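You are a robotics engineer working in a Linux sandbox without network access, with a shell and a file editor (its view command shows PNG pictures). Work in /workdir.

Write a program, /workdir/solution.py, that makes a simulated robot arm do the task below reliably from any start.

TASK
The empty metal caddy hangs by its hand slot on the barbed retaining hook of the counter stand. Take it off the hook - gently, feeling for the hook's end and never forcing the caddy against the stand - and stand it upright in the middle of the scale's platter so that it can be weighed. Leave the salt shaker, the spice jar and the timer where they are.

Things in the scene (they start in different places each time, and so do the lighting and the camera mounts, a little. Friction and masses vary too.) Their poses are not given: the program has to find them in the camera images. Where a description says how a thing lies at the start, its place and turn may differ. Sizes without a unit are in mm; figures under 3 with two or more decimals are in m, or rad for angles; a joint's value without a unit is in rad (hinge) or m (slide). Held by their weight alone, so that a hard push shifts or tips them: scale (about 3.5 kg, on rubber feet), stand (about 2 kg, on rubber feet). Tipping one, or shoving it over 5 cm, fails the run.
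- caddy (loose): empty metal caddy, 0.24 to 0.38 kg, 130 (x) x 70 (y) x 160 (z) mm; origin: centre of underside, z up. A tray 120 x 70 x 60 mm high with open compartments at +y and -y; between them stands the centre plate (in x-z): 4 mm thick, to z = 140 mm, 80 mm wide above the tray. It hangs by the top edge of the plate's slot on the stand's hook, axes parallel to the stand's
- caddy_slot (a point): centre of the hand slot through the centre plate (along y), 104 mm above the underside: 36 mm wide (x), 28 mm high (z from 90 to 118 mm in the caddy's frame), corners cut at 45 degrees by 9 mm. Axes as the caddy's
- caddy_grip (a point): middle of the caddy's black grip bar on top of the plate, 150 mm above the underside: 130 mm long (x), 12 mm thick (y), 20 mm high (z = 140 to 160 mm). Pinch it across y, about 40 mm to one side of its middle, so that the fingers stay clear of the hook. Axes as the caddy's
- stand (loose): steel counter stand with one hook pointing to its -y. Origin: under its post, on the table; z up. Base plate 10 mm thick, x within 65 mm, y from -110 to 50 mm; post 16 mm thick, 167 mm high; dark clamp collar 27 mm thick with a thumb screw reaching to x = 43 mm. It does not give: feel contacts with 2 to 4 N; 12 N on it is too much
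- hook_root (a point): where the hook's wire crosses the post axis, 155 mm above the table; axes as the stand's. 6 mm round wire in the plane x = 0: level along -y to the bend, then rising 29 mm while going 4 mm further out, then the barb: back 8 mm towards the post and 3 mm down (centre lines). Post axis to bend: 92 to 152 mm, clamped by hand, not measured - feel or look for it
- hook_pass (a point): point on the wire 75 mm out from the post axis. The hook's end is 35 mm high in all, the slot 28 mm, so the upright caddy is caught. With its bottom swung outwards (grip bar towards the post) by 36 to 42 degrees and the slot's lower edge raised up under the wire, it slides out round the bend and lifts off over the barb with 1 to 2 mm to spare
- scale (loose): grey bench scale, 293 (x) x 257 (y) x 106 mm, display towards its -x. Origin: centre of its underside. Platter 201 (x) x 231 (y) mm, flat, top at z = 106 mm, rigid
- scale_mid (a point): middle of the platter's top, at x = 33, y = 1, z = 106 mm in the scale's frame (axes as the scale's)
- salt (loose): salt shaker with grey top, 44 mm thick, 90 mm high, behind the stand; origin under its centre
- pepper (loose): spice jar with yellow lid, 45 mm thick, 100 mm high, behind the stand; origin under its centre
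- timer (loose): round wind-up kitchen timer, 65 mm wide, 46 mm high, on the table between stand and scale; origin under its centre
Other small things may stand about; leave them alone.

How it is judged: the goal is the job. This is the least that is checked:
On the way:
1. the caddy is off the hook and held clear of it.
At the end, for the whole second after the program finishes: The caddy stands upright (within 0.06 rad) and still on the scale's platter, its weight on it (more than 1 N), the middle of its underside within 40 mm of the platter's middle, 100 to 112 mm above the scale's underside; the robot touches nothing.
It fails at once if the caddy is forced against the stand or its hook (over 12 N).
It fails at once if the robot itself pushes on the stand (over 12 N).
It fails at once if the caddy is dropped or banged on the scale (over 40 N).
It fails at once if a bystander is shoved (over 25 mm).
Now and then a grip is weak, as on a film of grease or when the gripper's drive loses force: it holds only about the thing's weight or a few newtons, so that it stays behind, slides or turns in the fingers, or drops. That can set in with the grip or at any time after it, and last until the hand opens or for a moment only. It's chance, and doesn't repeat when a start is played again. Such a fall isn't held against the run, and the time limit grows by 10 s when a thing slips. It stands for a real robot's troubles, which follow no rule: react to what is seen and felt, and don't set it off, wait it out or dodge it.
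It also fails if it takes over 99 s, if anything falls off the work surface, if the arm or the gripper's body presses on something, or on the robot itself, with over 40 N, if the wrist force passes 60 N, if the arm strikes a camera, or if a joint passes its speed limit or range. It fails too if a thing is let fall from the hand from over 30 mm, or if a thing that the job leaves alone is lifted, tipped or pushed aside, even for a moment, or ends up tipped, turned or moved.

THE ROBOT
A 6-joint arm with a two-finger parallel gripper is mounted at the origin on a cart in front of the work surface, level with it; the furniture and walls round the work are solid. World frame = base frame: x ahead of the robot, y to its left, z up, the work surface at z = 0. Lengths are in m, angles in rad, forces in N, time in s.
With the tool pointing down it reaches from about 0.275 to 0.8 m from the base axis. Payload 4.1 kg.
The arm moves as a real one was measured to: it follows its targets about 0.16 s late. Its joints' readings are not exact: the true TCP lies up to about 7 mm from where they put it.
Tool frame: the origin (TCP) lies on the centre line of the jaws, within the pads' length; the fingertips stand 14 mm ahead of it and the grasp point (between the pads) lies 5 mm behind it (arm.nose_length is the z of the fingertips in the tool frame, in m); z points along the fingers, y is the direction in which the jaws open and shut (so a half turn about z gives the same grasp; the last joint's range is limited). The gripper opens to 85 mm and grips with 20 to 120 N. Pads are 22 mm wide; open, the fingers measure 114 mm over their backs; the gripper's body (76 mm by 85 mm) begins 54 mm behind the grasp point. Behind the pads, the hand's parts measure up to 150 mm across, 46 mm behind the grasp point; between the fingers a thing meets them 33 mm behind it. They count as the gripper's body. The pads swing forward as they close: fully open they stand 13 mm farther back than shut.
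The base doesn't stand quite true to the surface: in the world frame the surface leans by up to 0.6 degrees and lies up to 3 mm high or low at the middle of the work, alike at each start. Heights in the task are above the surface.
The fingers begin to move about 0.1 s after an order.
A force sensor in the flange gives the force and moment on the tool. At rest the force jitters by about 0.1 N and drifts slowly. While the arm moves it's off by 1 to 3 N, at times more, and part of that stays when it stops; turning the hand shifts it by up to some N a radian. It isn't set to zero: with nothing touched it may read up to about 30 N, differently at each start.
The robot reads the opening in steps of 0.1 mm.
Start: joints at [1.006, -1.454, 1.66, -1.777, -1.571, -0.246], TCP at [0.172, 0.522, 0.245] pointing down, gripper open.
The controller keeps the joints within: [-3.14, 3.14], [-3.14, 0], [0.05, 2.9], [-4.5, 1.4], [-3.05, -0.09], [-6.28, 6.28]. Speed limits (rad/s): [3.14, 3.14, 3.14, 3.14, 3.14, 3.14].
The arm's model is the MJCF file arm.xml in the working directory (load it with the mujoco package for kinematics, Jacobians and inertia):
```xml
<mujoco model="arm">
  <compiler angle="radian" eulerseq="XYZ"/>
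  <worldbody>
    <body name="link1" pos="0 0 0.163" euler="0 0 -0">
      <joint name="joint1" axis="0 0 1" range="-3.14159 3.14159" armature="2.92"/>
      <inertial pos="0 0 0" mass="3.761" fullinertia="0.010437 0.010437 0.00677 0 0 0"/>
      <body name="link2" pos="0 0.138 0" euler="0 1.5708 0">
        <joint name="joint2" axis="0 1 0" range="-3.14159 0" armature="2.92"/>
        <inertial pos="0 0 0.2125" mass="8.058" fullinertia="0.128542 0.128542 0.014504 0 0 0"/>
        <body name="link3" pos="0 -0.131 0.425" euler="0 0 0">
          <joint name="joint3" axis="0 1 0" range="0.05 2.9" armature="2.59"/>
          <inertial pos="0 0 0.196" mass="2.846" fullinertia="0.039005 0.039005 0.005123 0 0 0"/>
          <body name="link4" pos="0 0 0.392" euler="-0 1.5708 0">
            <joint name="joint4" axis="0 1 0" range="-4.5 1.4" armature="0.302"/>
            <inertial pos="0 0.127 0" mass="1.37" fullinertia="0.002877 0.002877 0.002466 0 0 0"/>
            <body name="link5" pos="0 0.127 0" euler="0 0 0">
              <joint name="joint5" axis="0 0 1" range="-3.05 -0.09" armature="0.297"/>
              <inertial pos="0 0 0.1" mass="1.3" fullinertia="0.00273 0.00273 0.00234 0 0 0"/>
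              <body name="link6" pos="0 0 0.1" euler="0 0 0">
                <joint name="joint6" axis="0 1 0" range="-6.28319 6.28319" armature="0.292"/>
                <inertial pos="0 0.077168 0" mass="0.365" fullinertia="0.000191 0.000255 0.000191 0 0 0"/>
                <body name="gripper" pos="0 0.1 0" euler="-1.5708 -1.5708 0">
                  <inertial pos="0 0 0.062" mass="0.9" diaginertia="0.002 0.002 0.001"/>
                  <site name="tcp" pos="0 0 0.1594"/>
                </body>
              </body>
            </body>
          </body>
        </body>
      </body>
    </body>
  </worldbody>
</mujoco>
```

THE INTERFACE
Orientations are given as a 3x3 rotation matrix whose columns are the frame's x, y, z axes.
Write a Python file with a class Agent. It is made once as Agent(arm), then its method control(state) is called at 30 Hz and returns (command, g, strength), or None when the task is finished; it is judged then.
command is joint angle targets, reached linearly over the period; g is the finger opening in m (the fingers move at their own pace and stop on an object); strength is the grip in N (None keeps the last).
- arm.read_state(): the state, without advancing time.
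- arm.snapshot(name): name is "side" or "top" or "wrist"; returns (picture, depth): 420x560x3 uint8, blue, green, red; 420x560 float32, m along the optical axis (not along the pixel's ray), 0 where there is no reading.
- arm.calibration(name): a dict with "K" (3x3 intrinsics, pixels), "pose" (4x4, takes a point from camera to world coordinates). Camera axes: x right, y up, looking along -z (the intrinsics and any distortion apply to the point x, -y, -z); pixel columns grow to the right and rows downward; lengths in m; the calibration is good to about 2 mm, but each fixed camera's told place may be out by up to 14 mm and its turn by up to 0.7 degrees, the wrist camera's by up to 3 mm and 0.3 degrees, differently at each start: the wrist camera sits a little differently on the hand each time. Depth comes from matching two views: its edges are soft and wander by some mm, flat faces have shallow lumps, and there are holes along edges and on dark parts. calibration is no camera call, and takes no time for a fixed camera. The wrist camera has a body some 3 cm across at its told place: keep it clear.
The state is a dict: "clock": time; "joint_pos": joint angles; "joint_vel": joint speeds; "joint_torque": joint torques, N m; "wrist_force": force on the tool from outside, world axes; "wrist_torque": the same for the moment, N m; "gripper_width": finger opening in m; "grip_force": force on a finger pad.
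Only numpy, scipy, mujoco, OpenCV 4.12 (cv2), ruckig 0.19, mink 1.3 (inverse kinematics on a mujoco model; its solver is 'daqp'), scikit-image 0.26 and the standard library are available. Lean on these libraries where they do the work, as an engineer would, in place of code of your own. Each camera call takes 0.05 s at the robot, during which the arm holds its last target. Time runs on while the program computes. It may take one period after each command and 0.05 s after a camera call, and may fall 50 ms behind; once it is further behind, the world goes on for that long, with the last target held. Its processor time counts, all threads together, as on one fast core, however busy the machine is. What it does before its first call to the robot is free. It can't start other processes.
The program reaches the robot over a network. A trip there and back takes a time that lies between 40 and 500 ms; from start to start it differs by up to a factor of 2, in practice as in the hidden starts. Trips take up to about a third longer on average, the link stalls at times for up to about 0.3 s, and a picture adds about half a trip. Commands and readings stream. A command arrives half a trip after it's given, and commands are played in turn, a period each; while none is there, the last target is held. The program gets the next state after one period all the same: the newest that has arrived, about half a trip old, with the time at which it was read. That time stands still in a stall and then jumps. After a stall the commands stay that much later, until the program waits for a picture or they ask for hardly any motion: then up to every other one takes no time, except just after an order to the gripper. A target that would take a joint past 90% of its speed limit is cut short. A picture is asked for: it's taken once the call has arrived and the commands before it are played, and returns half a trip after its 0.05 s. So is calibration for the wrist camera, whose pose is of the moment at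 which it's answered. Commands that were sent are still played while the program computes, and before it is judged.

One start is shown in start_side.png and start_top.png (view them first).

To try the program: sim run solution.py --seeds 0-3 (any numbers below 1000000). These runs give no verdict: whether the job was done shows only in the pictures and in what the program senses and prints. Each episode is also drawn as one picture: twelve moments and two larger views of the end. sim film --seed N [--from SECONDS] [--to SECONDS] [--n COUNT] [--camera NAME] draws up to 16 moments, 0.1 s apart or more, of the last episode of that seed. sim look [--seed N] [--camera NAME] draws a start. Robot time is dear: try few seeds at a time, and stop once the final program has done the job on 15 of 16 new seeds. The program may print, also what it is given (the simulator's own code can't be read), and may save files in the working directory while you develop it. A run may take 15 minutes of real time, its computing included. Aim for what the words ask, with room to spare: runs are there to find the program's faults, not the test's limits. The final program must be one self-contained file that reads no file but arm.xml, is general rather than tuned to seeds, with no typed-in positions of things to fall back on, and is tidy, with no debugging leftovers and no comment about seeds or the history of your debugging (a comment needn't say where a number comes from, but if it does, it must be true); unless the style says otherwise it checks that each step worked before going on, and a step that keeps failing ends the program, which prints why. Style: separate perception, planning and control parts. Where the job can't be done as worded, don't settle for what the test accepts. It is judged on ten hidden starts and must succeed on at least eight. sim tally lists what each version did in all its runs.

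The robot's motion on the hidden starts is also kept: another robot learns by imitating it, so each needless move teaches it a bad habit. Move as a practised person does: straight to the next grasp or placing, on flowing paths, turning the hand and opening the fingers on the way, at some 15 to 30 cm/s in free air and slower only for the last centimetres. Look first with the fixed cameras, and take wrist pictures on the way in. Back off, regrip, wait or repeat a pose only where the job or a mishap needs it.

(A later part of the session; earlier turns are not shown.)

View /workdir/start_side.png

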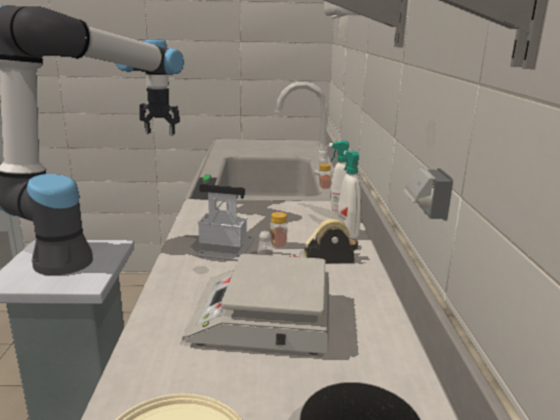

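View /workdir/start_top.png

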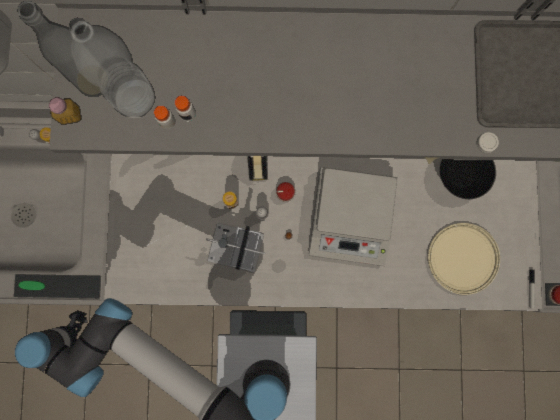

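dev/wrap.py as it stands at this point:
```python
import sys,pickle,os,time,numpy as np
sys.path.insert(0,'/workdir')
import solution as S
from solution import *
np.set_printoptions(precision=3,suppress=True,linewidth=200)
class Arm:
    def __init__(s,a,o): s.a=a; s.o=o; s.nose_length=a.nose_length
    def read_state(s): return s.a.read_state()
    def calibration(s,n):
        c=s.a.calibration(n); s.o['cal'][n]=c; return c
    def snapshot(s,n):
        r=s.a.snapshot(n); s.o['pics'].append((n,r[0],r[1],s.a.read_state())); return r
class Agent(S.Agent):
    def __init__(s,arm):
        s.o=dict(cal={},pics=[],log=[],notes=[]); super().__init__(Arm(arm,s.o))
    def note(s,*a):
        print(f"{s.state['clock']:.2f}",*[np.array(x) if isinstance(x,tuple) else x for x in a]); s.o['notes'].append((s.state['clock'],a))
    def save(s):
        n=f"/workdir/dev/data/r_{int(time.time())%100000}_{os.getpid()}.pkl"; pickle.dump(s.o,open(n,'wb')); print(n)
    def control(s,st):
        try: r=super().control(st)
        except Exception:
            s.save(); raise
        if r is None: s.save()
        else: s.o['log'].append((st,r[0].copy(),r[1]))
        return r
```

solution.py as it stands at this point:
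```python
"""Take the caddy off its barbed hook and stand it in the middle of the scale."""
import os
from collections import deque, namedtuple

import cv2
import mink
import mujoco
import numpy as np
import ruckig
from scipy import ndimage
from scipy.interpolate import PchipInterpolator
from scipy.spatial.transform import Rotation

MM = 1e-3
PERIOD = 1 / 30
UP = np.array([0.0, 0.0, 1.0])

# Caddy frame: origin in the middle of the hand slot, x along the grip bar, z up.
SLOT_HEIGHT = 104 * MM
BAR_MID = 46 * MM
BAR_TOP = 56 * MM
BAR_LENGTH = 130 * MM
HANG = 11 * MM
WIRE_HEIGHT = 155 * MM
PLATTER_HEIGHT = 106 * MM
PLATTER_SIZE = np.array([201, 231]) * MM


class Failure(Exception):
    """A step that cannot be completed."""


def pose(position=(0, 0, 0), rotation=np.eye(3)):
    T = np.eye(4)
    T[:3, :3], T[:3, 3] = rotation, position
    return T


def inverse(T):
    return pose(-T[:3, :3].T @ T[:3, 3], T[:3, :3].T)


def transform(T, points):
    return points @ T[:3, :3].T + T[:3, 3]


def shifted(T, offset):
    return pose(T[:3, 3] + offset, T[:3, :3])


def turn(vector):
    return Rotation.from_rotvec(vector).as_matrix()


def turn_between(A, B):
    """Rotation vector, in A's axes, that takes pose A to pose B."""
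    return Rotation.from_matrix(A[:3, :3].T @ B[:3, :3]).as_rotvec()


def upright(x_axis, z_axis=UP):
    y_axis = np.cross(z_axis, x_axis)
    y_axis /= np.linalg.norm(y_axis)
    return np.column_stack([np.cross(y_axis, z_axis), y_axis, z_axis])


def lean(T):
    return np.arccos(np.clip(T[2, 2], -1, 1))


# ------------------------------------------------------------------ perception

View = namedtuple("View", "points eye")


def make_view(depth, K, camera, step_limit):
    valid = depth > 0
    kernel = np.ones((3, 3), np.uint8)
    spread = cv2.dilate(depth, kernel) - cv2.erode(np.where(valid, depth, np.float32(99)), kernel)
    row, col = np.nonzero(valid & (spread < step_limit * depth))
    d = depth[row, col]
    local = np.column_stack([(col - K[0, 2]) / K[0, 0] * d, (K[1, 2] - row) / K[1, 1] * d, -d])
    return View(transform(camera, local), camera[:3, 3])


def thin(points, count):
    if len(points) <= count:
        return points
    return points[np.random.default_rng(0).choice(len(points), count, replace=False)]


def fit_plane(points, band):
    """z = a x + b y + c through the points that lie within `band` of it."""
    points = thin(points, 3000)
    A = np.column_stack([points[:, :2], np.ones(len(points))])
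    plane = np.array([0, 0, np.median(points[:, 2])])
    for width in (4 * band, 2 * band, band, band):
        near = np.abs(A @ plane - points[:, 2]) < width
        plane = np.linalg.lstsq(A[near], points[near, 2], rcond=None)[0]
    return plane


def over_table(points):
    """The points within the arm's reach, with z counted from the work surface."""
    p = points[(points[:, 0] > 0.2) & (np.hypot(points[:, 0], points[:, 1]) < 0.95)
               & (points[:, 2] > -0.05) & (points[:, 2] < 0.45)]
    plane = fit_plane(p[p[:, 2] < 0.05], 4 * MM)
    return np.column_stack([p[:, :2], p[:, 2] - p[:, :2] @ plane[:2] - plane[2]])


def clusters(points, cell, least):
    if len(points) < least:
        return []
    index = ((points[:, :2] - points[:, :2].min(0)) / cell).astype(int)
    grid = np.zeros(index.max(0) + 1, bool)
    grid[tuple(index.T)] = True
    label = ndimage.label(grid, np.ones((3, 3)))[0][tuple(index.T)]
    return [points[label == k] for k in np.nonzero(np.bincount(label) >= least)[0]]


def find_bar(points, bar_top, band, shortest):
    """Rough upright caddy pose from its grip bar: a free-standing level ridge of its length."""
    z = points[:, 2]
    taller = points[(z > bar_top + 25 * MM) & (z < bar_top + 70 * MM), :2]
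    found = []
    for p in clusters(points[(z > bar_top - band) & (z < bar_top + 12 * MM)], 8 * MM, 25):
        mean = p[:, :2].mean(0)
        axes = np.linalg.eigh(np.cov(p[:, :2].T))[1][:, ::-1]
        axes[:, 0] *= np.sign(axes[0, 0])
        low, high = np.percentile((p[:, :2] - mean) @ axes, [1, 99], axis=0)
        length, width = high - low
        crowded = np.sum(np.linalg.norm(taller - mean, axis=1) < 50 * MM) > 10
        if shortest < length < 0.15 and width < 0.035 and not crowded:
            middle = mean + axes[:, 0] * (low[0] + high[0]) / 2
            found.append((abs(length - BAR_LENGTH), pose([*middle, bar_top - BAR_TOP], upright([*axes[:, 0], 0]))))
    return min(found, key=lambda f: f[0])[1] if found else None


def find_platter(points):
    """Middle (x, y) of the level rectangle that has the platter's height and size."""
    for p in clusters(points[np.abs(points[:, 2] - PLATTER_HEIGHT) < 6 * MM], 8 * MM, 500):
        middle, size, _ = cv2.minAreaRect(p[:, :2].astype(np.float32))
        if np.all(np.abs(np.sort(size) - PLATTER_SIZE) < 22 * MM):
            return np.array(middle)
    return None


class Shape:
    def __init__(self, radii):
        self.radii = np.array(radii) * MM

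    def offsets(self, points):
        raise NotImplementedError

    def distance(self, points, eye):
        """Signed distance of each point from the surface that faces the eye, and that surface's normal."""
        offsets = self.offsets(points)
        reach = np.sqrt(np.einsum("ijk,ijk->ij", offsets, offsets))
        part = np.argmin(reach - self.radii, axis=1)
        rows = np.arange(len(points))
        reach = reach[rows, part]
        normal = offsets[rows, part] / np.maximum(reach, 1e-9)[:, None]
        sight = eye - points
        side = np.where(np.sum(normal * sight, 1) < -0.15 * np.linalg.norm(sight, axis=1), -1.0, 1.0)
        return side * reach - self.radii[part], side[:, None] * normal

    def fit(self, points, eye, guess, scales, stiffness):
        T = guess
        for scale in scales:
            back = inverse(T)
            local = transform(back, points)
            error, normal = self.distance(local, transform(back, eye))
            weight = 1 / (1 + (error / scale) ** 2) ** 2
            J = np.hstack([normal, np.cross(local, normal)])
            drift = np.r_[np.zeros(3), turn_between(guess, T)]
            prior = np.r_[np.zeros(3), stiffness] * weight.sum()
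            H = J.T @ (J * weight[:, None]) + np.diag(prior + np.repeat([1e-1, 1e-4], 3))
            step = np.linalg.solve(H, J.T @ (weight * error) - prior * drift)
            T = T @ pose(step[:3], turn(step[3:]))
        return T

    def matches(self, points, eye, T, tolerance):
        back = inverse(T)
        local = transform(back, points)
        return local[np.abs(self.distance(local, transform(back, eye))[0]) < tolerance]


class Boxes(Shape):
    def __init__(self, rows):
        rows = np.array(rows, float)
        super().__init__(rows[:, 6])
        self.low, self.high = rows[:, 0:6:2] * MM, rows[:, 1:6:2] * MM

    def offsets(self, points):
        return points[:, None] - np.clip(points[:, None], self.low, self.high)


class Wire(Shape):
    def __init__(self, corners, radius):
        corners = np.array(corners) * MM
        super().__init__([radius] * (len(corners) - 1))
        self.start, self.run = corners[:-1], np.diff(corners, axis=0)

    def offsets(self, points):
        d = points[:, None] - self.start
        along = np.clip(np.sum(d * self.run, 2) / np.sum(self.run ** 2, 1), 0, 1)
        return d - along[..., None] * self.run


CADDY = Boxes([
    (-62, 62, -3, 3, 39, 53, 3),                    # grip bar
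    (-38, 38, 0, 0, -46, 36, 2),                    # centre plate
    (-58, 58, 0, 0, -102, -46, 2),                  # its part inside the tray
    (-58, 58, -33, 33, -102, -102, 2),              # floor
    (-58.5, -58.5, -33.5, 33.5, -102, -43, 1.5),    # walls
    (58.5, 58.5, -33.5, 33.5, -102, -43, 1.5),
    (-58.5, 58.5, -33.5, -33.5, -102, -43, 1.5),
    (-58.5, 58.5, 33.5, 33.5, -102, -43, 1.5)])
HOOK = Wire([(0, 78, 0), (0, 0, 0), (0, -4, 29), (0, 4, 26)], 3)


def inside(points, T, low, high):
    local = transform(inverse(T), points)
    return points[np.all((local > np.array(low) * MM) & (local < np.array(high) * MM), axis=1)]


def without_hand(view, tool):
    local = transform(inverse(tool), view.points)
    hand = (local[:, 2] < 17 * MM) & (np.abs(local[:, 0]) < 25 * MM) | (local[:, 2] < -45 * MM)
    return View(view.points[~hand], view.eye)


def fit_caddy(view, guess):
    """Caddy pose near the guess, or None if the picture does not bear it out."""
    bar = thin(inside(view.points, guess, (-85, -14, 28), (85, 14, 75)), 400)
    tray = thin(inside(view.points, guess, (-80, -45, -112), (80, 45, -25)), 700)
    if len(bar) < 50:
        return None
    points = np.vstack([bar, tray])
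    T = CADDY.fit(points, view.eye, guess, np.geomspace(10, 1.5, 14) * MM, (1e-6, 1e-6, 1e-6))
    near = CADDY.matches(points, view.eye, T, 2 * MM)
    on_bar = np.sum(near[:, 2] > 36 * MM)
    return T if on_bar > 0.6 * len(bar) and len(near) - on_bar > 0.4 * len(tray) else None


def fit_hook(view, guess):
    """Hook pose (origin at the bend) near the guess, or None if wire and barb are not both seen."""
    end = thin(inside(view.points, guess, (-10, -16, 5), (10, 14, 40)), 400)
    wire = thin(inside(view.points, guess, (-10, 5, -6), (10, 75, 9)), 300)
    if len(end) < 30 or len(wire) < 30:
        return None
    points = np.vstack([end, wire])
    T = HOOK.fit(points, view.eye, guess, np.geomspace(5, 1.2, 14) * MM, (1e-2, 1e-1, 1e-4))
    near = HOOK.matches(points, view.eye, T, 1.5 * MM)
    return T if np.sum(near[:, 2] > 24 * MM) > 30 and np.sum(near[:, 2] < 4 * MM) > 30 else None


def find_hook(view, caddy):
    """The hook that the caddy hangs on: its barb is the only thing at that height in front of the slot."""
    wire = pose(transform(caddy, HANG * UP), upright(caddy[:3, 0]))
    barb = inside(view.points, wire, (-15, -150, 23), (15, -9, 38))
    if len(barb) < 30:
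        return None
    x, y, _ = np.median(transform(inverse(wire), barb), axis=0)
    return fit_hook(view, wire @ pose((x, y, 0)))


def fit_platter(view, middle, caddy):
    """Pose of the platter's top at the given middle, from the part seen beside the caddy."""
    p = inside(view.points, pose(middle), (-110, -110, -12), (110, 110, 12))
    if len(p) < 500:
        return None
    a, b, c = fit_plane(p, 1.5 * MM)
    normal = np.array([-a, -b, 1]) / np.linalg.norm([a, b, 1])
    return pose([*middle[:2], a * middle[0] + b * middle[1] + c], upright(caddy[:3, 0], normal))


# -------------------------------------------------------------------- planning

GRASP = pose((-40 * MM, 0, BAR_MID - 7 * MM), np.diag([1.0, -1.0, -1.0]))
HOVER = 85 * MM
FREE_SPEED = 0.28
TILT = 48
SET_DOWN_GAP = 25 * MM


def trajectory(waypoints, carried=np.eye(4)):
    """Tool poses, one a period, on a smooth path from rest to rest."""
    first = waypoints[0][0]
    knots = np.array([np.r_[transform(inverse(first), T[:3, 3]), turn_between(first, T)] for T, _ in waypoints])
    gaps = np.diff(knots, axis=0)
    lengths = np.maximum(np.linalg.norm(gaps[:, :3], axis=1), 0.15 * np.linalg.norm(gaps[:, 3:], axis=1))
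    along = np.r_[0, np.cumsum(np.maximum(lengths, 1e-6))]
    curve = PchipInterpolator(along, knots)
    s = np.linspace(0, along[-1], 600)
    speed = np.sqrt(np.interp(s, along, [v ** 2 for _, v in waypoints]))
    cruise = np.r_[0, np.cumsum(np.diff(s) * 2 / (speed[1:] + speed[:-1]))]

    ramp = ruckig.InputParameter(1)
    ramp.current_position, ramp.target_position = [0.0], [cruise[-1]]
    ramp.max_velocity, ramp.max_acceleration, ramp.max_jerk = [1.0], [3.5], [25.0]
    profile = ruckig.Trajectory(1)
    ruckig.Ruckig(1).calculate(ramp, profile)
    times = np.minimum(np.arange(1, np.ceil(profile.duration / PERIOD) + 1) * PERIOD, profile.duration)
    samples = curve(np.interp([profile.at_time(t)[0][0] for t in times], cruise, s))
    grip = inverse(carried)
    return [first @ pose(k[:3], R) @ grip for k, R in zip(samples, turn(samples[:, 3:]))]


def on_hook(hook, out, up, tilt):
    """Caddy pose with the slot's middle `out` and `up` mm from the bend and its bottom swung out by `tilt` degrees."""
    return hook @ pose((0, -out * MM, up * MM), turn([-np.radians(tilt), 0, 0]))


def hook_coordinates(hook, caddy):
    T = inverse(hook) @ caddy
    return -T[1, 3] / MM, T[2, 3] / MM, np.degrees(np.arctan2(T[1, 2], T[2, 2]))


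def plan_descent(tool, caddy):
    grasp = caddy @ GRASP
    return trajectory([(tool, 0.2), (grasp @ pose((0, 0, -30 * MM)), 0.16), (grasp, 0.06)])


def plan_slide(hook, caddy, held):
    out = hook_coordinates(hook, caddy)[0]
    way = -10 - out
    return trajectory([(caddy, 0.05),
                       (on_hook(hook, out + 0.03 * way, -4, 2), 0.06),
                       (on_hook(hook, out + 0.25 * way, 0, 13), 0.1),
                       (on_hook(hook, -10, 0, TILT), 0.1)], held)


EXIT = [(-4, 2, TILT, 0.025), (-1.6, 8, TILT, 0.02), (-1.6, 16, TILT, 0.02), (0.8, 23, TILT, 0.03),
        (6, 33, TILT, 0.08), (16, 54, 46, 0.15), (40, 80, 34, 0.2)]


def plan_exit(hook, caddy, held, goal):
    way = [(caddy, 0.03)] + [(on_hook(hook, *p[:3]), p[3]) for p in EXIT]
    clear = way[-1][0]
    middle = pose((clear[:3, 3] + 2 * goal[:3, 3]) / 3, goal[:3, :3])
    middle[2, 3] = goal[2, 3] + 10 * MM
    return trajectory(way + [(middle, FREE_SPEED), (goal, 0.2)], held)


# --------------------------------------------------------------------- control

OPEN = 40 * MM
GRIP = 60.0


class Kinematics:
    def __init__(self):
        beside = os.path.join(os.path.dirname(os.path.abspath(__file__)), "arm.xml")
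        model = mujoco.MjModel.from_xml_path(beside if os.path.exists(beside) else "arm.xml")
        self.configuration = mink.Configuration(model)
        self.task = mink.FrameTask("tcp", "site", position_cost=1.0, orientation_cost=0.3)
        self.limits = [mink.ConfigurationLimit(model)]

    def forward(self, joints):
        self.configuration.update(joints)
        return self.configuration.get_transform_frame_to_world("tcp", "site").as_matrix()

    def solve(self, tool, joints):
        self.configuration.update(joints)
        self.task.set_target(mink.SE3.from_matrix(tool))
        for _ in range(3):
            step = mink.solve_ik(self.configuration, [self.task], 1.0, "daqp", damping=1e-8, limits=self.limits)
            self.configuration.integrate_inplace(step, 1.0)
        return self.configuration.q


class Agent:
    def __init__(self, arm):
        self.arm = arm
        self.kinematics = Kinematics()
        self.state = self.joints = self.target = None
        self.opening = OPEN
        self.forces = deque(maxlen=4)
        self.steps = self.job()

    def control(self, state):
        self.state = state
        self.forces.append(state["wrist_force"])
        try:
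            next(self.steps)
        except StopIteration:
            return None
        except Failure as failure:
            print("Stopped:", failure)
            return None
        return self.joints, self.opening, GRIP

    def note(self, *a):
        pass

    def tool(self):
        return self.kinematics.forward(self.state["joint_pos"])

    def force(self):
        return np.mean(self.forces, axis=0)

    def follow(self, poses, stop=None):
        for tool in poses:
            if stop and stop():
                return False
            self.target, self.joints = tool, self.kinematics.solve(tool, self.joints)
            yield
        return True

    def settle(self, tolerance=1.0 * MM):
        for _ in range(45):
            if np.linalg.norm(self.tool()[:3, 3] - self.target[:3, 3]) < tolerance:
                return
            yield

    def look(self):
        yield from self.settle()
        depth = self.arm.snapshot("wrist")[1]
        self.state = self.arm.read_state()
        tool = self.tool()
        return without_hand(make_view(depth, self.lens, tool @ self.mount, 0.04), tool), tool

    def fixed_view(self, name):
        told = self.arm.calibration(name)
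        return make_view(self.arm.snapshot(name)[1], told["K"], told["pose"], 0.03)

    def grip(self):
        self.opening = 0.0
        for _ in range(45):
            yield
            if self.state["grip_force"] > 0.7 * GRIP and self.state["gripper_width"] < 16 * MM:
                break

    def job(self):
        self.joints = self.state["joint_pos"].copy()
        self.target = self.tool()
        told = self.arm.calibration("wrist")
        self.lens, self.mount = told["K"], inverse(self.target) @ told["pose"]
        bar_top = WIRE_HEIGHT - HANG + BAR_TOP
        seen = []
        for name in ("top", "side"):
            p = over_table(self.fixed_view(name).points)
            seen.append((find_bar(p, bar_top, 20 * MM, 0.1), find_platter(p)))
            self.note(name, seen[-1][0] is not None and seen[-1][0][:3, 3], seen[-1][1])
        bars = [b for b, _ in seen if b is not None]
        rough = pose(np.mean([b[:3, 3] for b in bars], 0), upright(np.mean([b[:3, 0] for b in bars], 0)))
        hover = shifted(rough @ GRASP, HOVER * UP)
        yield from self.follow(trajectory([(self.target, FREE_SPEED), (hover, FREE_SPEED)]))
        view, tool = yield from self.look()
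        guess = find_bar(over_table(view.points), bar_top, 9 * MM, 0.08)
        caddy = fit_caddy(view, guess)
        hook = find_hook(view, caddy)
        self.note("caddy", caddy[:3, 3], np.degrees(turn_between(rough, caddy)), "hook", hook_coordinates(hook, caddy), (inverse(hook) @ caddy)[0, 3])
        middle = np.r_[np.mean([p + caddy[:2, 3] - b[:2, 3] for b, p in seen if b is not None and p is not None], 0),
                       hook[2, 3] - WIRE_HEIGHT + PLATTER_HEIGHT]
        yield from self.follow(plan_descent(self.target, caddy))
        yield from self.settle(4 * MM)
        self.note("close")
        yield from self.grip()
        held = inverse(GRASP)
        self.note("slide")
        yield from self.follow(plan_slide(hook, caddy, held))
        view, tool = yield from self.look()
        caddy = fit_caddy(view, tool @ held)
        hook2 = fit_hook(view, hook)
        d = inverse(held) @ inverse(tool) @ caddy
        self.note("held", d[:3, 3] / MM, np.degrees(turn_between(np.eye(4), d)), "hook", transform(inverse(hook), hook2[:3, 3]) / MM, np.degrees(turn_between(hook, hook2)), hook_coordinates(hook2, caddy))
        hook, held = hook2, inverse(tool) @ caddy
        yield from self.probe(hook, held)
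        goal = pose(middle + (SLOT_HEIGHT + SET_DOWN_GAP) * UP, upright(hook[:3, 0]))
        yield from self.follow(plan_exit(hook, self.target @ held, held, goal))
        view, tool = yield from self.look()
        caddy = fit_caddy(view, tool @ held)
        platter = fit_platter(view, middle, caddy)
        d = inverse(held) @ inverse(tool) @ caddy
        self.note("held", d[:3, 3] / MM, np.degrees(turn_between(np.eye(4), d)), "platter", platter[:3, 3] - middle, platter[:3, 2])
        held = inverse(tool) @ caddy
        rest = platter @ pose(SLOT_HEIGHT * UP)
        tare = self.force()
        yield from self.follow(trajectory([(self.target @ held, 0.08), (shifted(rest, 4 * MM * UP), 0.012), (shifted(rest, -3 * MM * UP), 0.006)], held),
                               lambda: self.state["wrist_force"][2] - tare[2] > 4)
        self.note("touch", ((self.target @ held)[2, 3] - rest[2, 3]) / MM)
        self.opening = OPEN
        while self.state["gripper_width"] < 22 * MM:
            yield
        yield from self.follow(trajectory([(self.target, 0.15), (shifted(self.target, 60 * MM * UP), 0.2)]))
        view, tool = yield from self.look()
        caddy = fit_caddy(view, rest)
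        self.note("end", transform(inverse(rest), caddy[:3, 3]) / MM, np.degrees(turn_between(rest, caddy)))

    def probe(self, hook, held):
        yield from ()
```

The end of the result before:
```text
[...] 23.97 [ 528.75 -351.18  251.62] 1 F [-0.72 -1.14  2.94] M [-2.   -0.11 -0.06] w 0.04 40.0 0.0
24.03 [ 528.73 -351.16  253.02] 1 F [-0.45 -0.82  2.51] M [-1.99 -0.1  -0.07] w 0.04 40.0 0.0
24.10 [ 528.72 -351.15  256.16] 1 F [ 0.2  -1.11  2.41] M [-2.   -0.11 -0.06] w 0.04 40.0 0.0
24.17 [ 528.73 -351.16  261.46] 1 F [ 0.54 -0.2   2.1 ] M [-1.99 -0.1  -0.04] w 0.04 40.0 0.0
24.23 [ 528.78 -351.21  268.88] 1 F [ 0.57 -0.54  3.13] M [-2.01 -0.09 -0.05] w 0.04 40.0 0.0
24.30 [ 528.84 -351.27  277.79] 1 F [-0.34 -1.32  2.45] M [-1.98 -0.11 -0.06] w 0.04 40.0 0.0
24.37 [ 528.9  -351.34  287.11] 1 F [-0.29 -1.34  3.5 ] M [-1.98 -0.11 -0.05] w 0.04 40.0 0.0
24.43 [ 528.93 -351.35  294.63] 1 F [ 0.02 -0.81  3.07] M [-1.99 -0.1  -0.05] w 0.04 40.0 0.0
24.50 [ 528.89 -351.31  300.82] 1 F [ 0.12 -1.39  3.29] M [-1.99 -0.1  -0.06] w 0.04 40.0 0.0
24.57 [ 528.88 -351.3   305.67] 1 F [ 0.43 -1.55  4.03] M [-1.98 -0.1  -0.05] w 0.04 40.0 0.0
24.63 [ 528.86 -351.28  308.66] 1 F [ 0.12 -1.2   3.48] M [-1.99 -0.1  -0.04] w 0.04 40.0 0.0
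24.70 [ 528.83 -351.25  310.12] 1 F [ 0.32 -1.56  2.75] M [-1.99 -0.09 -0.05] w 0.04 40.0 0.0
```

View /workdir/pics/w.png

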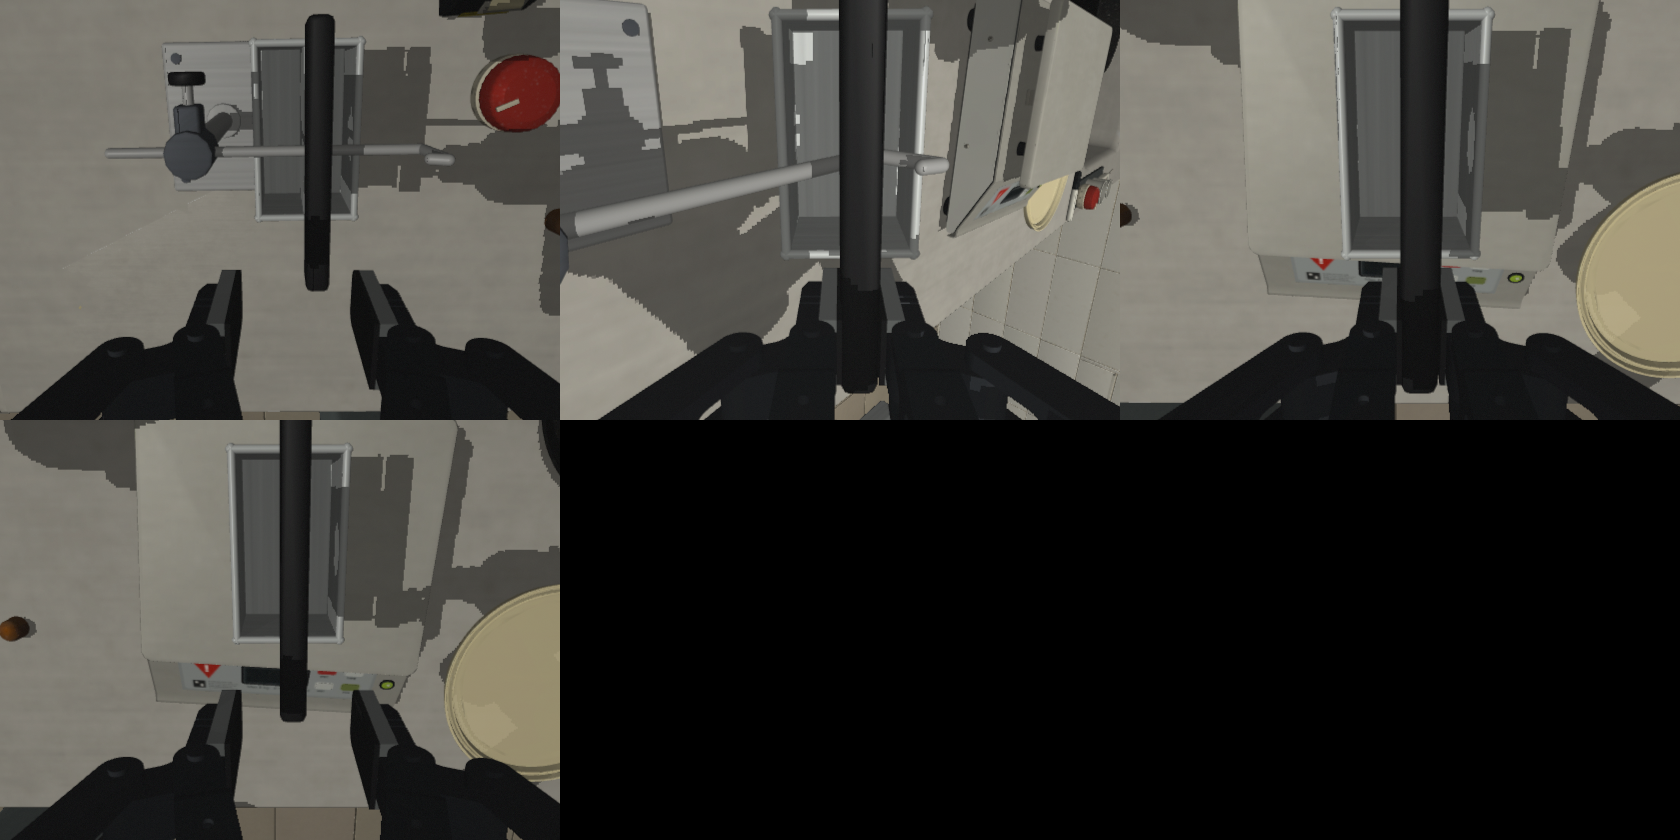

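```bash
cd /workdir; python - <<'E'
s=open('solution.py').read()
a=s.index("def fit_caddy"); b=s.index("def fit_hook")
s=s[:a]+'''def fit_caddy(view, guess):
    """Caddy pose near the guess, or None if the picture does not bear it out."""
    bar = thin(inside(view.points, guess, (-85, -14, 28), (85, 14, 75)), 300)
    tray = thin(inside(view.points, guess, (-80, -45, -112), (80, 45, -25)), 500)
    if len(bar) < 50 or len(tray) < 50:
        return None
    points = np.vstack([bar, tray])
    T = CADDY.fit(points, view.eye, guess, np.geomspace(10, 1.5, 14) * MM, (1e-6, 1e-6, 1e-6))
    near = CADDY.matches(points, view.eye, T, 2 * MM)
    on_bar = np.sum(near[:, 2] > 36 * MM)
    return T if on_bar > 0.6 * len(bar) and len(near) - on_bar > 0.4 * len(tray) else None


def find_held(view, tool, held):
    """Pose in the hand of a caddy that may have slid or turned between the pads."""
    p = inside(view.points, tool, (15, -4, -35), (100, 4, 75))
    guess = held
    if len(p) > 200:
        x, _, z = transform(inverse(tool), thin(p, 300)).T
        slope, height = theilslopes(z, x, method="joint")[:2]
        pitch = np.arctan(slope) - np.arctan2(held[2, 0], held[0, 0])
        if abs(pitch) > 0.02 or abs(transform(inverse(held), height * UP)[2] - BAR_TOP) > 4 * MM:
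            guess = pose(rotation=turn([0, -pitch, 0])) @ held
            guess = guess @ pose((transform(inverse(guess), height * UP)[2] - BAR_TOP) * UP)
    caddy = fit_caddy(view, tool @ guess)
    return None if caddy is None else inverse(tool) @ caddy


def find_upright(view, bar_tops):
    """The upright caddy in a wrist picture, its bar at one of the given heights above the table."""
    points = over_table(thin(view.points, 60000))
    for top in bar_tops:
        guess = find_bar(points, top, 9 * MM, 0.08)
        caddy = None if guess is None else fit_caddy(view, guess)
        if caddy is not None:
            return caddy
    return None


'''+s[b:]
s=s.replace("from scipy.spatial.transform import Rotation\n","from scipy.spatial.transform import Rotation\nfrom scipy.stats import theilslopes\n")
s=s.replace("PLATTER_HEIGHT = 106","HUNG_BAR_TOP = WIRE_HEIGHT - HANG + BAR_TOP\nPLATTER_HEIGHT = 106")
s=s.replace("SET_DOWN_GAP = 25","SET_DOWN_GAP = 35")
a=s.index("EXIT = ["); b=s.index("# ----",a)
s=s[:a]+'''EXIT = [(-4, 2, TILT, 0.025), (-1.6, 8, TILT, 0.02), (-1.6, 16, TILT, 0.02), (0.8, 23, TILT, 0.03),
        (6, 33, TILT, 0.08), (16, 54, 46, 0.15), (40, 82, 34, 0.2)]


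def plan_exit(hook, caddy, held, goal):
    out, up, _ = hook_coordinates(hook, caddy)
    ahead = EXIT if out < -6 else [p for p in EXIT if p[1] > up + 2]
    way = [(caddy, 0.03)] + [(on_hook(hook, *p[:3]), p[3]) for p in ahead]
    middle = pose((way[-1][0][:3, 3] + 2 * goal[:3, 3]) / 3, goal[:3, :3])
    middle[2, 3] = goal[2, 3] + 10 * MM
    return trajectory(way + [(middle, FREE_SPEED), (goal, 0.2)], held)


def plan_carry(caddy, held, goal):
    """Up, across and over the platter, from wherever the caddy is held."""
    if np.linalg.norm((goal - caddy)[:2, 3]) < 0.1:
        return trajectory([(caddy, 0.1), (shifted(caddy, 15 * MM * UP), 0.1), (goal, 0.15)], held)
    rise = max(goal[2, 3] - caddy[2, 3], 10 * MM)
    middle = pose((caddy[:3, 3] + goal[:3, 3]) / 2, goal[:3, :3])
    middle[2, 3] = goal[2, 3] + 10 * MM
    return trajectory([(caddy, 0.08), (shifted(caddy, rise * UP), 0.2), (middle, FREE_SPEED), (goal, 0.2)], held)


def plan_hang_back(hook, caddy, held):
    """Swing the caddy back until it hangs upright, the slot's top edge just over the wire."""
    out, up, tilt = hook_coordinates(hook, caddy)
    way = [(caddy, 0.03)]
    if out > -6 and up > 4:
        way.append((on_hook(hook, -3, 2, tilt), 0.03))
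    end = min(out, -25)
    if tilt > 15:
        way.append((on_hook(hook, min(out, -14), -6.5, 0.5 * tilt), 0.08))
    return trajectory(way + [(on_hook(hook, end, -9.5, 0), 0.04)], held)


def plan_set_down(caddy, held, rest, speed):
    near = shifted(rest, 4 * MM * UP)
    way = [(caddy, speed), (near, 0.012)] if caddy[2, 3] > near[2, 3] + 2 * MM else [(caddy, 0.012)]
    return trajectory(way + [(shifted(rest, -4 * MM * UP), 0.005)], held)


def plan_hover(tool, hover):
    """To the hover pose; first straight back out of a grasp if the fingers are low."""
    way = [(tool, FREE_SPEED)]
    if tool[2, 3] < hover[2, 3] - 45 * MM:
        way = [(tool, 0.12), (tool @ pose((0, 0, -45 * MM)), 0.2)]
    return trajectory(way + [(hover, FREE_SPEED)])


def has_slipped(held, expected):
    return (np.linalg.norm(turn_between(expected, held)) > np.radians(2.5)
            or np.linalg.norm(held[:3, 3] - expected[:3, 3]) > 5 * MM)


'''+s[b:]
a=s.index("class Agent")
s=s[:a]+'''class Lost(Exception):
    """The caddy is no longer in the hand."""


class Agent:
    def __init__(self, arm):
        self.arm = arm
        self.kinematics = Kinematics()
        self.state = self.joints = self.target = None
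        self.opening = OPEN
        self.wrenches = deque(maxlen=6)
        self.hook = self.middle = self.held = self.unloaded = None
        self.steps = self.job()

    def control(self, state):
        self.state = state
        self.wrenches.append(np.r_[state["wrist_force"], state["wrist_torque"]])
        try:
            next(self.steps)
        except StopIteration:
            return None
        except Failure as failure:
            print("Stopped:", failure)
            return None
        return self.joints, self.opening, GRIP

    def note(self, *a):
        pass

    # Sensing

    def tool(self):
        return self.kinematics.forward(self.state["joint_pos"])

    def wrench(self, samples=6):
        return np.mean(list(self.wrenches)[-samples:], axis=0)

    def empty(self):
        return self.state["gripper_width"] < 7 * MM

    def look(self):
        yield from self.settle(1 * MM)
        depth = self.arm.snapshot("wrist")[1]
        self.state = self.arm.read_state()
        tool = self.tool()
        return without_hand(make_view(depth, self.lens, tool @ self.mount, 0.04), tool), tool

    def look_at_held(self):
        """Measure the caddy's pose in the hand anew. Returns the view and whether it has slipped."""
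        for _ in range(2):
            view, tool = yield from self.look()
            if self.empty():
                raise Lost
            held = find_held(view, tool, self.held)
            if held is not None:
                d = inverse(self.held) @ held
                self.note("held", d[:3, 3] / MM, np.degrees(turn_between(np.eye(4), d)))
                slipped, self.held = has_slipped(held, self.held), held
                return view, slipped
        raise Failure("the caddy cannot be made out in the hand")

    def survey(self):
        """Rough caddy pose, and the platter's middle relative to it, from the fixed cameras."""
        for _ in range(3):
            bars, spans = [], []
            for name in ("top", "side"):
                told = self.arm.calibration(name)
                points = over_table(make_view(self.arm.snapshot(name)[1], told["K"], told["pose"], 0.03).points)
                bar, platter = find_bar(points, HUNG_BAR_TOP, 20 * MM, 0.1), find_platter(points)
                self.note(name, bar is not None and bar[:3, 3], platter)
                if bar is not None:
                    bars.append(bar)
                    if platter is not None:
                        spans.append(platter - bar[:2, 3])
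            if spans:
                mean = np.mean(bars, axis=0)
                return pose(mean[:3, 3], upright(mean[:3, 0])), np.mean(spans, axis=0)
        raise Failure("the fixed cameras do not show both the hanging caddy and the scale")

    # Motion

    def command(self, tool):
        self.target, self.joints = tool, self.kinematics.solve(tool, self.joints)

    def follow(self, poses, alarm=None):
        """Play the poses. Returns False if the alarm cut them short."""
        for i, tool in enumerate(poses):
            if alarm and alarm():
                return False
            self.command(tool)
            yield
        return True

    def give_way(self):
        """Take back the motion that was sent after the present reading."""
        start, tool = self.joints, self.tool()
        for share in (0.3, 0.6, 0.85, 1.0):
            self.joints = start + share * (self.state["joint_pos"] - start) if False else start + share * (self.kinematics.solve(tool, start) - start)
            yield
        self.target = tool

    def settle(self, tolerance):
        for _ in range(30):
            if np.linalg.norm(self.tool()[:3, 3] - self.target[:3, 3]) < tolerance:
                return
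            yield

    def release(self):
        self.opening = OPEN
        for _ in range(45):
            yield
            if self.state["gripper_width"] > 20 * MM:
                return
        raise Failure("the fingers do not open")

    # The steps of the job

    def find(self, rough, bar_tops):
        """Hover over the caddy and measure it, and the hook if that is still unknown."""
        for _ in range(3):
            yield from self.follow(plan_hover(self.target, shifted(rough @ GRASP, HOVER * UP)))
            view, _ = yield from self.look()
            caddy = find_upright(view, bar_tops)
            if caddy is None:
                rough = shifted(rough, 20 * MM * UP)
                continue
            if self.hook is None:
                self.hook = find_hook(view, caddy)
            if self.hook is not None:
                self.note("caddy", caddy[:3, 3], np.degrees(turn_between(rough, caddy)), "hook", hook_coordinates(self.hook, caddy))
                return caddy
            rough = caddy @ pose((0, -30 * MM, 0))
        raise Failure("the wrist camera does not show the caddy and the hook's end")

    def grasp(self, caddy):
        yield from self.follow(plan_descent(self.target, caddy))
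        yield from self.settle(6 * MM)
        self.opening, self.held = 0.0, inverse(GRASP)
        for _ in range(30):
            yield
            if self.state["gripper_width"] > 20 * MM:
                self.unloaded = self.wrench()
            elif self.state["grip_force"] > 0.7 * GRIP:
                break
        if not 7 * MM < self.state["gripper_width"] < 16 * MM:
            raise Lost

    def load_moment(self):
        """Moment of the caddy's weight about the pinch; it vanishes when the caddy turns or stays behind."""
        return (self.wrench() - self.unloaded)[3:] @ self.hook[:3, 1]

    def slide_to_bend(self):
        """Lift, slide out and swing up to the bend. Returns whether the caddy came along."""
        start = self.target

        def alarm():
            push = self.wrench(2)[:3] - self.unloaded[:3] + WEIGHT * UP
            lifted = np.linalg.norm(turn_between(start, self.tool())) > np.radians(6)
            self.note2("slide", np.linalg.norm(push), lifted and self.load_moment())
            return self.empty() or lifted and (np.linalg.norm(push) > 6 or self.load_moment() < 0.04)

        done = yield from self.follow(plan_slide(self.hook, self.target @ self.held, self.held), alarm)
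        if not done:
            self.note("slide alarm")
            yield from self.give_way()
        return done

    def pass_barb(self):
        """Round the bend, over the barb and on to the scale. Returns whether nothing was felt on the way."""
        caddy = self.target @ self.held
        before = self.wrench()

        def alarm():
            near = hook_coordinates(self.hook, self.target @ self.held)[1] < 40
            change = self.wrench(2) - before
            self.note2("pass" if near else "carry", np.linalg.norm(change[:3]), self.load_moment())
            if near:
                return self.empty() or np.linalg.norm(change[:3]) > 3.5 or self.load_moment() < 0.04
            return self.empty() or np.linalg.norm(change[:3]) > 12

        done = yield from self.follow(plan_exit(self.hook, caddy, self.held, self.over_platter(self.hook)), alarm)
        if not done:
            self.note("pass alarm")
            yield from self.give_way()
        return done

    def note2(self, *a):
        pass

    def over_platter(self, caddy):
        return pose(self.middle + (SLOT_HEIGHT + SET_DOWN_GAP) * UP, upright(caddy[:3, 0]))

    def unhook(self):
        """Take the grasped caddy off the hook and over the platter."""
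        at_bend = yield from self.slide_to_bend()
        for _ in range(4):
            view, slipped = yield from self.look_at_held()
            seen = fit_hook(view, self.hook)
            if seen is not None:
                self.note("hook", transform(inverse(self.hook), seen[:3, 3]) / MM, hook_coordinates(seen, self.target @ self.held))
                self.hook = seen
            caddy = self.target @ self.held
            out, up, tilt = hook_coordinates(self.hook, caddy)
            past_barb = up > 18 or out > 12
            if slipped and not past_barb:
                break
            if tilt < TILT - 3 and not past_barb:
                yield from self.slide_to_bend()
            elif seen is not None or past_barb:
                if (yield from self.pass_barb()):
                    return
        self.note("hang back")
        yield from self.follow(plan_hang_back(self.hook, self.target @ self.held, self.held), self.empty)
        yield from self.settle(2 * MM)
        raise Lost

    def set_down(self):
        """Lower the caddy until the platter takes its weight. Returns its pose there."""
        for _ in range(3):
            view, slipped = yield from self.look_at_held()
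            caddy = self.target @ self.held
            platter = fit_platter(view, self.middle, caddy)
            if platter is None:
                continue
            rest = platter @ pose(SLOT_HEIGHT * UP)
            before = self.wrench()[2]

            def gap():
                return (self.tool() @ self.held)[2, 3] - rest[2, 3]

            def touch():
                return self.empty() or self.wrench(2)[2] - before > (2.2 if gap() < 4 * MM else 7)

            done = yield from self.follow(plan_set_down(caddy, self.held, rest, 0.03 if slipped else 0.1), touch)
            self.note("touch", done, gap() / MM, ((self.target @ self.held)[2, 3] - rest[2, 3]) / MM)
            if gap() < 4 * MM:
                return rest
            yield from self.give_way()
        raise Failure("the caddy does not come to rest on the platter")

    def job(self):
        self.joints, self.target = self.state["joint_pos"].copy(), self.tool()
        told = self.arm.calibration("wrist")
        self.lens, self.mount = told["K"], inverse(self.target) @ told["pose"]
        rough, span = self.survey()
        caddy = yield from self.find(rough, [HUNG_BAR_TOP])
        self.middle = np.r_[caddy[:2, 3] + span, self.hook[2, 3] - WIRE_HEIGHT + PLATTER_HEIGHT]
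        tops = [HUNG_BAR_TOP, SLOT_HEIGHT + BAR_TOP, PLATTER_HEIGHT + SLOT_HEIGHT + BAR_TOP]
        for _ in range(4):
            try:
                yield from self.grasp(caddy)
                out, up, _ = hook_coordinates(self.hook, caddy)
                if out < 5 and abs(up) < 25:
                    yield from self.unhook()
                else:
                    yield from self.follow(plan_carry(caddy, self.held, self.over_platter(caddy)), self.empty)
                rest = yield from self.set_down()
                yield from self.release()
                yield from self.follow(trajectory([(self.target, 0.15), (self.target @ pose((0, 0, -55 * MM)), 0.2)]))
                view, _ = yield from self.look()
                caddy = fit_caddy(view, rest)
                self.note("end", transform(inverse(rest), caddy[:3, 3]) / MM, np.degrees(turn_between(rest, caddy)))
                return
            except Lost:
                self.note("lost")
                yield from self.release()
                here = self.target @ inverse(GRASP)
                rough = pose([*here[:2, 3], rough[2, 3]], upright(here[:3, 0]))
                rough[2, 3] = max(rough[2, 3], here[2, 3] - 40 * MM)
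                for name in ("top", "side"): self.arm.snapshot(name)
                caddy = yield from self.find(rough, tops)
        raise Failure("the caddy keeps slipping")
'''
s=s.replace("GRIP = 60.0\n","GRIP = 60.0\nWEIGHT = 3.0\n")
s=s.replace('''start + share * (self.state["joint_pos"] - start) if False else ''','')
open('solution.py','w').write(s)
w=open('dev/wrap.py').read()
w=w.replace("    def save(s):\n","""    def note2(s,k,a,b):
        s.o.setdefault('sig',[]).append((s.state['clock'],k,a,b))
    def save(s):
        for k in ('slide','pass','carry'):
            r=[x for x in s.o.get('sig',[]) if x[1]==k and x[3] is not False and x[3] is not np.False_]
            if r: print(k,'maxF %.1f'%max(x[2] for x in r),'M %.3f..%.3f'%(min(x[3] for x in r),max(x[3] for x in r)),end='; ')
""")
open('dev/wrap.py','w').write(w)
E
sim run dev/wrap.py --seeds 8-11
```

```text
seed 8: ran (15.2 s, 0.12 s of it while the program computed)
  peaks (forces smoothed over 0.04 s; joint_speed as a share of its limit): {'wrist_N': 14.0, 'joint_speed': 0.29}
  printed:
    0.00 top [0.532 0.204 0.144] [ 0.431 -0.337]
    0.00 side False [ 0.435 -0.345]
    2.95 caddy [0.534 0.206 0.148] [-0.383 -0.744 -1.087] hook [-79.256 -11.701   0.369]
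    6.53 held [-0.031  0.903 -0.305] [ 0.061  0.244 -0.03 ]
    6.53 hook [ 1.288  1.378 -0.258] [-9.    -0.615 47.93 ]
    11.11 held [-0.014 -0.333 -0.122] [-0.125 -0.044 -0.164]
    12.47 touch False 0.14430444488491845 -1.5667174847021625
    13.87 end [-0.383 -0.218  0.353] [-0.133  0.136 -0.03 ]
    slide maxF 1.5 M 0.070..0.090; pass maxF 1.6 M 0.083..0.110; carry maxF 3.7 M 0.023..0.162; /workdir/dev/data/r_16469_1553.pkl
seed 9: ran (15.24 s, 0.23 s of it while the program computed)
  peaks (forces smoothed over 0.04 s; joint_speed as a share of its limit): {'wrist_N': 13.1, 'joint_speed': 0.33}
  printed:
    0.00 top [0.583 0.151 0.144] [ 0.521 -0.3  ]
    0.00 side [0.554 0.153 0.144] [ 0.497 -0.301]
    3.18 caddy [0.569 0.139 0.148] [-0.264  0.133 -2.522] hook [-73.96  -11.598   0.264]
    6.81 held [-0.395 -0.664 -0.336] [ 0.329 -0.022  0.394]
    6.81 hook [0.613 1.348 1.614] [-7.961 -1.343 47.657]
    11.01 held [ 0.163 -0.51  -0.087] [-0.205  0.102 -0.023]
    12.40 touch False 0.3947862061414176 -1.3910731525477171
    13.85 end [-0.058 -0.404  0.414] [ 0.114 -0.046  0.072]
    slide maxF 2.1 M 0.145..0.262; pass maxF 1.7 M 0.266..0.281; carry maxF 3.2 M 0.081..0.284; /workdir/dev/data/r_16467_1555.pkl
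seed 10: ran (55.51 s, 1.18 s of it while the program computed)
  peaks (forces smoothed over 0.04 s; joint_speed as a share of its limit): {'wrist_N': 4.46, 'joint_speed': 0.26}
  printed:
    0.00 top [0.464 0.211 0.144] [ 0.474 -0.251]
    0.00 side [0.457 0.217 0.144] [ 0.476 -0.248]
    2.77 caddy [0.466 0.202 0.145] [ 0.349 -1.17   0.131] hook [-60.637 -10.979  -0.341]
    5.28 slide alarm
    5.92 held [ 0.1    1.53  -0.419] [ 0.027  0.045 -0.097]
    5.92 hook [ 0.122  0.037 -0.024] [-48.768  -1.433  13.343]
    7.53 slide alarm
    8.15 held [-0.275  0.104 -0.053] [-0.018 -0.086 -0.005]
    8.15 hook [ 0.139 -0.344 -0.013] [-33.197   0.528  20.545]
    8.84 slide alarm
    9.45 held [ 0.165 -0.079  0.084] [-0.072  0.125 -0.002]
    9.45 hook [-0.097  0.225  0.137] [-32.691  -1.512  14.098]
    11.05 slide alarm
    11.62 held [ 0.059 -0.068 -0.074] [0.179 0.009 0.025]
    11.62 hook [ 0.075 -0.062 -0.087] [-23.145   0.311  20.247]
    12.32 slide alarm
    12.45 hang back
    13.92 lost
    15.98 caddy [0.451 0.17  0.145] [ 0.349 -1.435 -0.117] hook [-25.057 -11.228  -0.298]
    18.27 slide alarm
    18.85 held [ 0.028  1.413 -0.511] [-0.087  0.498 -0.147]
    18.85 hook [ 0.097  0.283 -0.086] [-24.182  -2.567   6.556]
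    20.42 slide alarm
    21.02 held [ 0.04   0.267 -0.002] [ 0.111 -0.061  0.16 ]
    21.02 hook [ 0.166 -0.668  0.012] [-15.963  -0.175  30.141]
    21.69 slide alarm
    22.30 held [-0.097 -0.12  -0.028] [-0.028 -0.143 -0.063]
    22.30 hook [-0.179  0.295  0.112] [-15.452  -1.767  24.051]
    22.99 slide alarm
    23.60 held [ 0.037 -0.093  0.072] [ 0.076  0.118 -0.02 ]
    23.60 hook [ 0.007  0.097 -0.079] [-15.126  -2.92   17.137]
    25.52 slide alarm
    25.65 hang back
    27.25 lost
    29.31 caddy [0.451 0.17  0.145] [ 0.399 -1.312 -0.25 ] hook [-24.65  -11.194  -0.319]
    31.59 slide alarm
    32.19 held [-0.279  1.429 -0.537] [ 0.016  0.349 -0.056]
    32.19 hook [-0.1    0.26  -0.064] [-23.851  -2.603   6.479]
    33.40 slide alarm
    34.11 held [0.182 0.179 0.023] [-0.047  0.093  0.049]
    34.11 hook [ 0.038 -0.067  0.042] [-20.348  -0.909  12.889]
    35.77 slide alarm
    36.38 held [-0.131 -0.133 -0.025] [ 0.145 -0.017  0.006]
    36.38 hook [ 0.151 -0.331 -0.075] [-15.397   0.059  22.477]
    37.07 slide alarm
    37.67 held [-0.015 -0.046  0.022] [-0.038 -0.048 -0.116]
    37.67 hook [-0.101  0.307 -0.013] [-14.944  -1.886  15.813]
    38.41 slide alarm
    38.54 hang back
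    39.64 lost
    41.70 caddy [0.451 0.17  0.145] [ 0.181 -1.191  0.037] hook [-24.932 -11.122  -0.066]
    44.03 slide alarm
    44.61 held [ 0.059  1.404 -0.41 ] [ 0.043  0.412 -0.117]
    44.61 hook [ 0.004 -0.093  0.098] [-23.357  -1.762   9.701]
    45.97 slide alarm
    46.58 held [-0.149  0.201 -0.078] [-0.075 -0.038 -0.092]
    46.58 hook [ 0.077 -0.195 -0.033] [-18.939  -0.54   16.979]
    47.27 slide alarm
    47.88 held [ 0.018 -0.039 -0.035] [-0.039  0.007 -0.004]
    47.88 hook [-0.183  0.337 -0.013] [-18.412  -2.5    10.897]
    49.30 slide alarm
    49.91 held [ 0.088 -0.046  0.072] [0.121 0.076 0.101]
    49.91 hook [ 0.118 -0.157 -0.061] [-15.296  -0.31   17.191]
    50.60 slide alarm
    50.73 hang back
    52.00 lost
    54.05 caddy [0.451 0.17  0.145] [ 0.258 -1.126 -0.188] hook [-24.643 -11.033  -0.101]
    Stopped: the caddy keeps slipping
    slide maxF 1.9 M 0.023..0.082; /workdir/dev/data/r_16582_1558.pkl
seed 11: ran (14.03 s, 0.1 s of it while the program computed)
  peaks (forces smoothed over 0.04 s; joint_speed as a share of its limit): {'wrist_N': 20.03, 'joint_speed': 0.5}
  printed:
    0.00 top [0.423 0.09  0.144] [ 0.436 -0.185]
    0.00 side [0.434 0.087 0.144] [ 0.454 -0.186]
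    2.87 caddy [0.438 0.085 0.144] [-0.329  0.254 -1.997] hook [-32.125 -11.353   0.328]
    6.37 held [-0.493 -0.34  -0.121] [ 0.135 -0.066  0.266]
    6.37 hook [0.519 0.722 2.337] [-8.963 -2.164 47.852]
    9.97 held [ 0.09  -0.436  0.015] [-0.112  0.158 -0.144]
    11.31 touch False 0.41020711471900784 -1.555039109881251
    12.70 end [ 0.387 -0.516  0.58 ] [ 0.009 -0.03  -0.092]
    slide maxF 3.3 M 0.147..0.202; pass maxF 1.6 M 0.198..0.222; carry maxF 5.1 M 0.034..0.256; /workdir/dev/data/r_16464_1559.pkl
seed 8 drawn, picture: /workdir/pics/film_9_8.png
seed 9 drawn, picture: /workdir/pics/film_9_9.png
seed 10 drawn, picture: /workdir/pics/film_9_10.png
seed 11 drawn, picture: /workdir/pics/film_9_11.png
4 run
```

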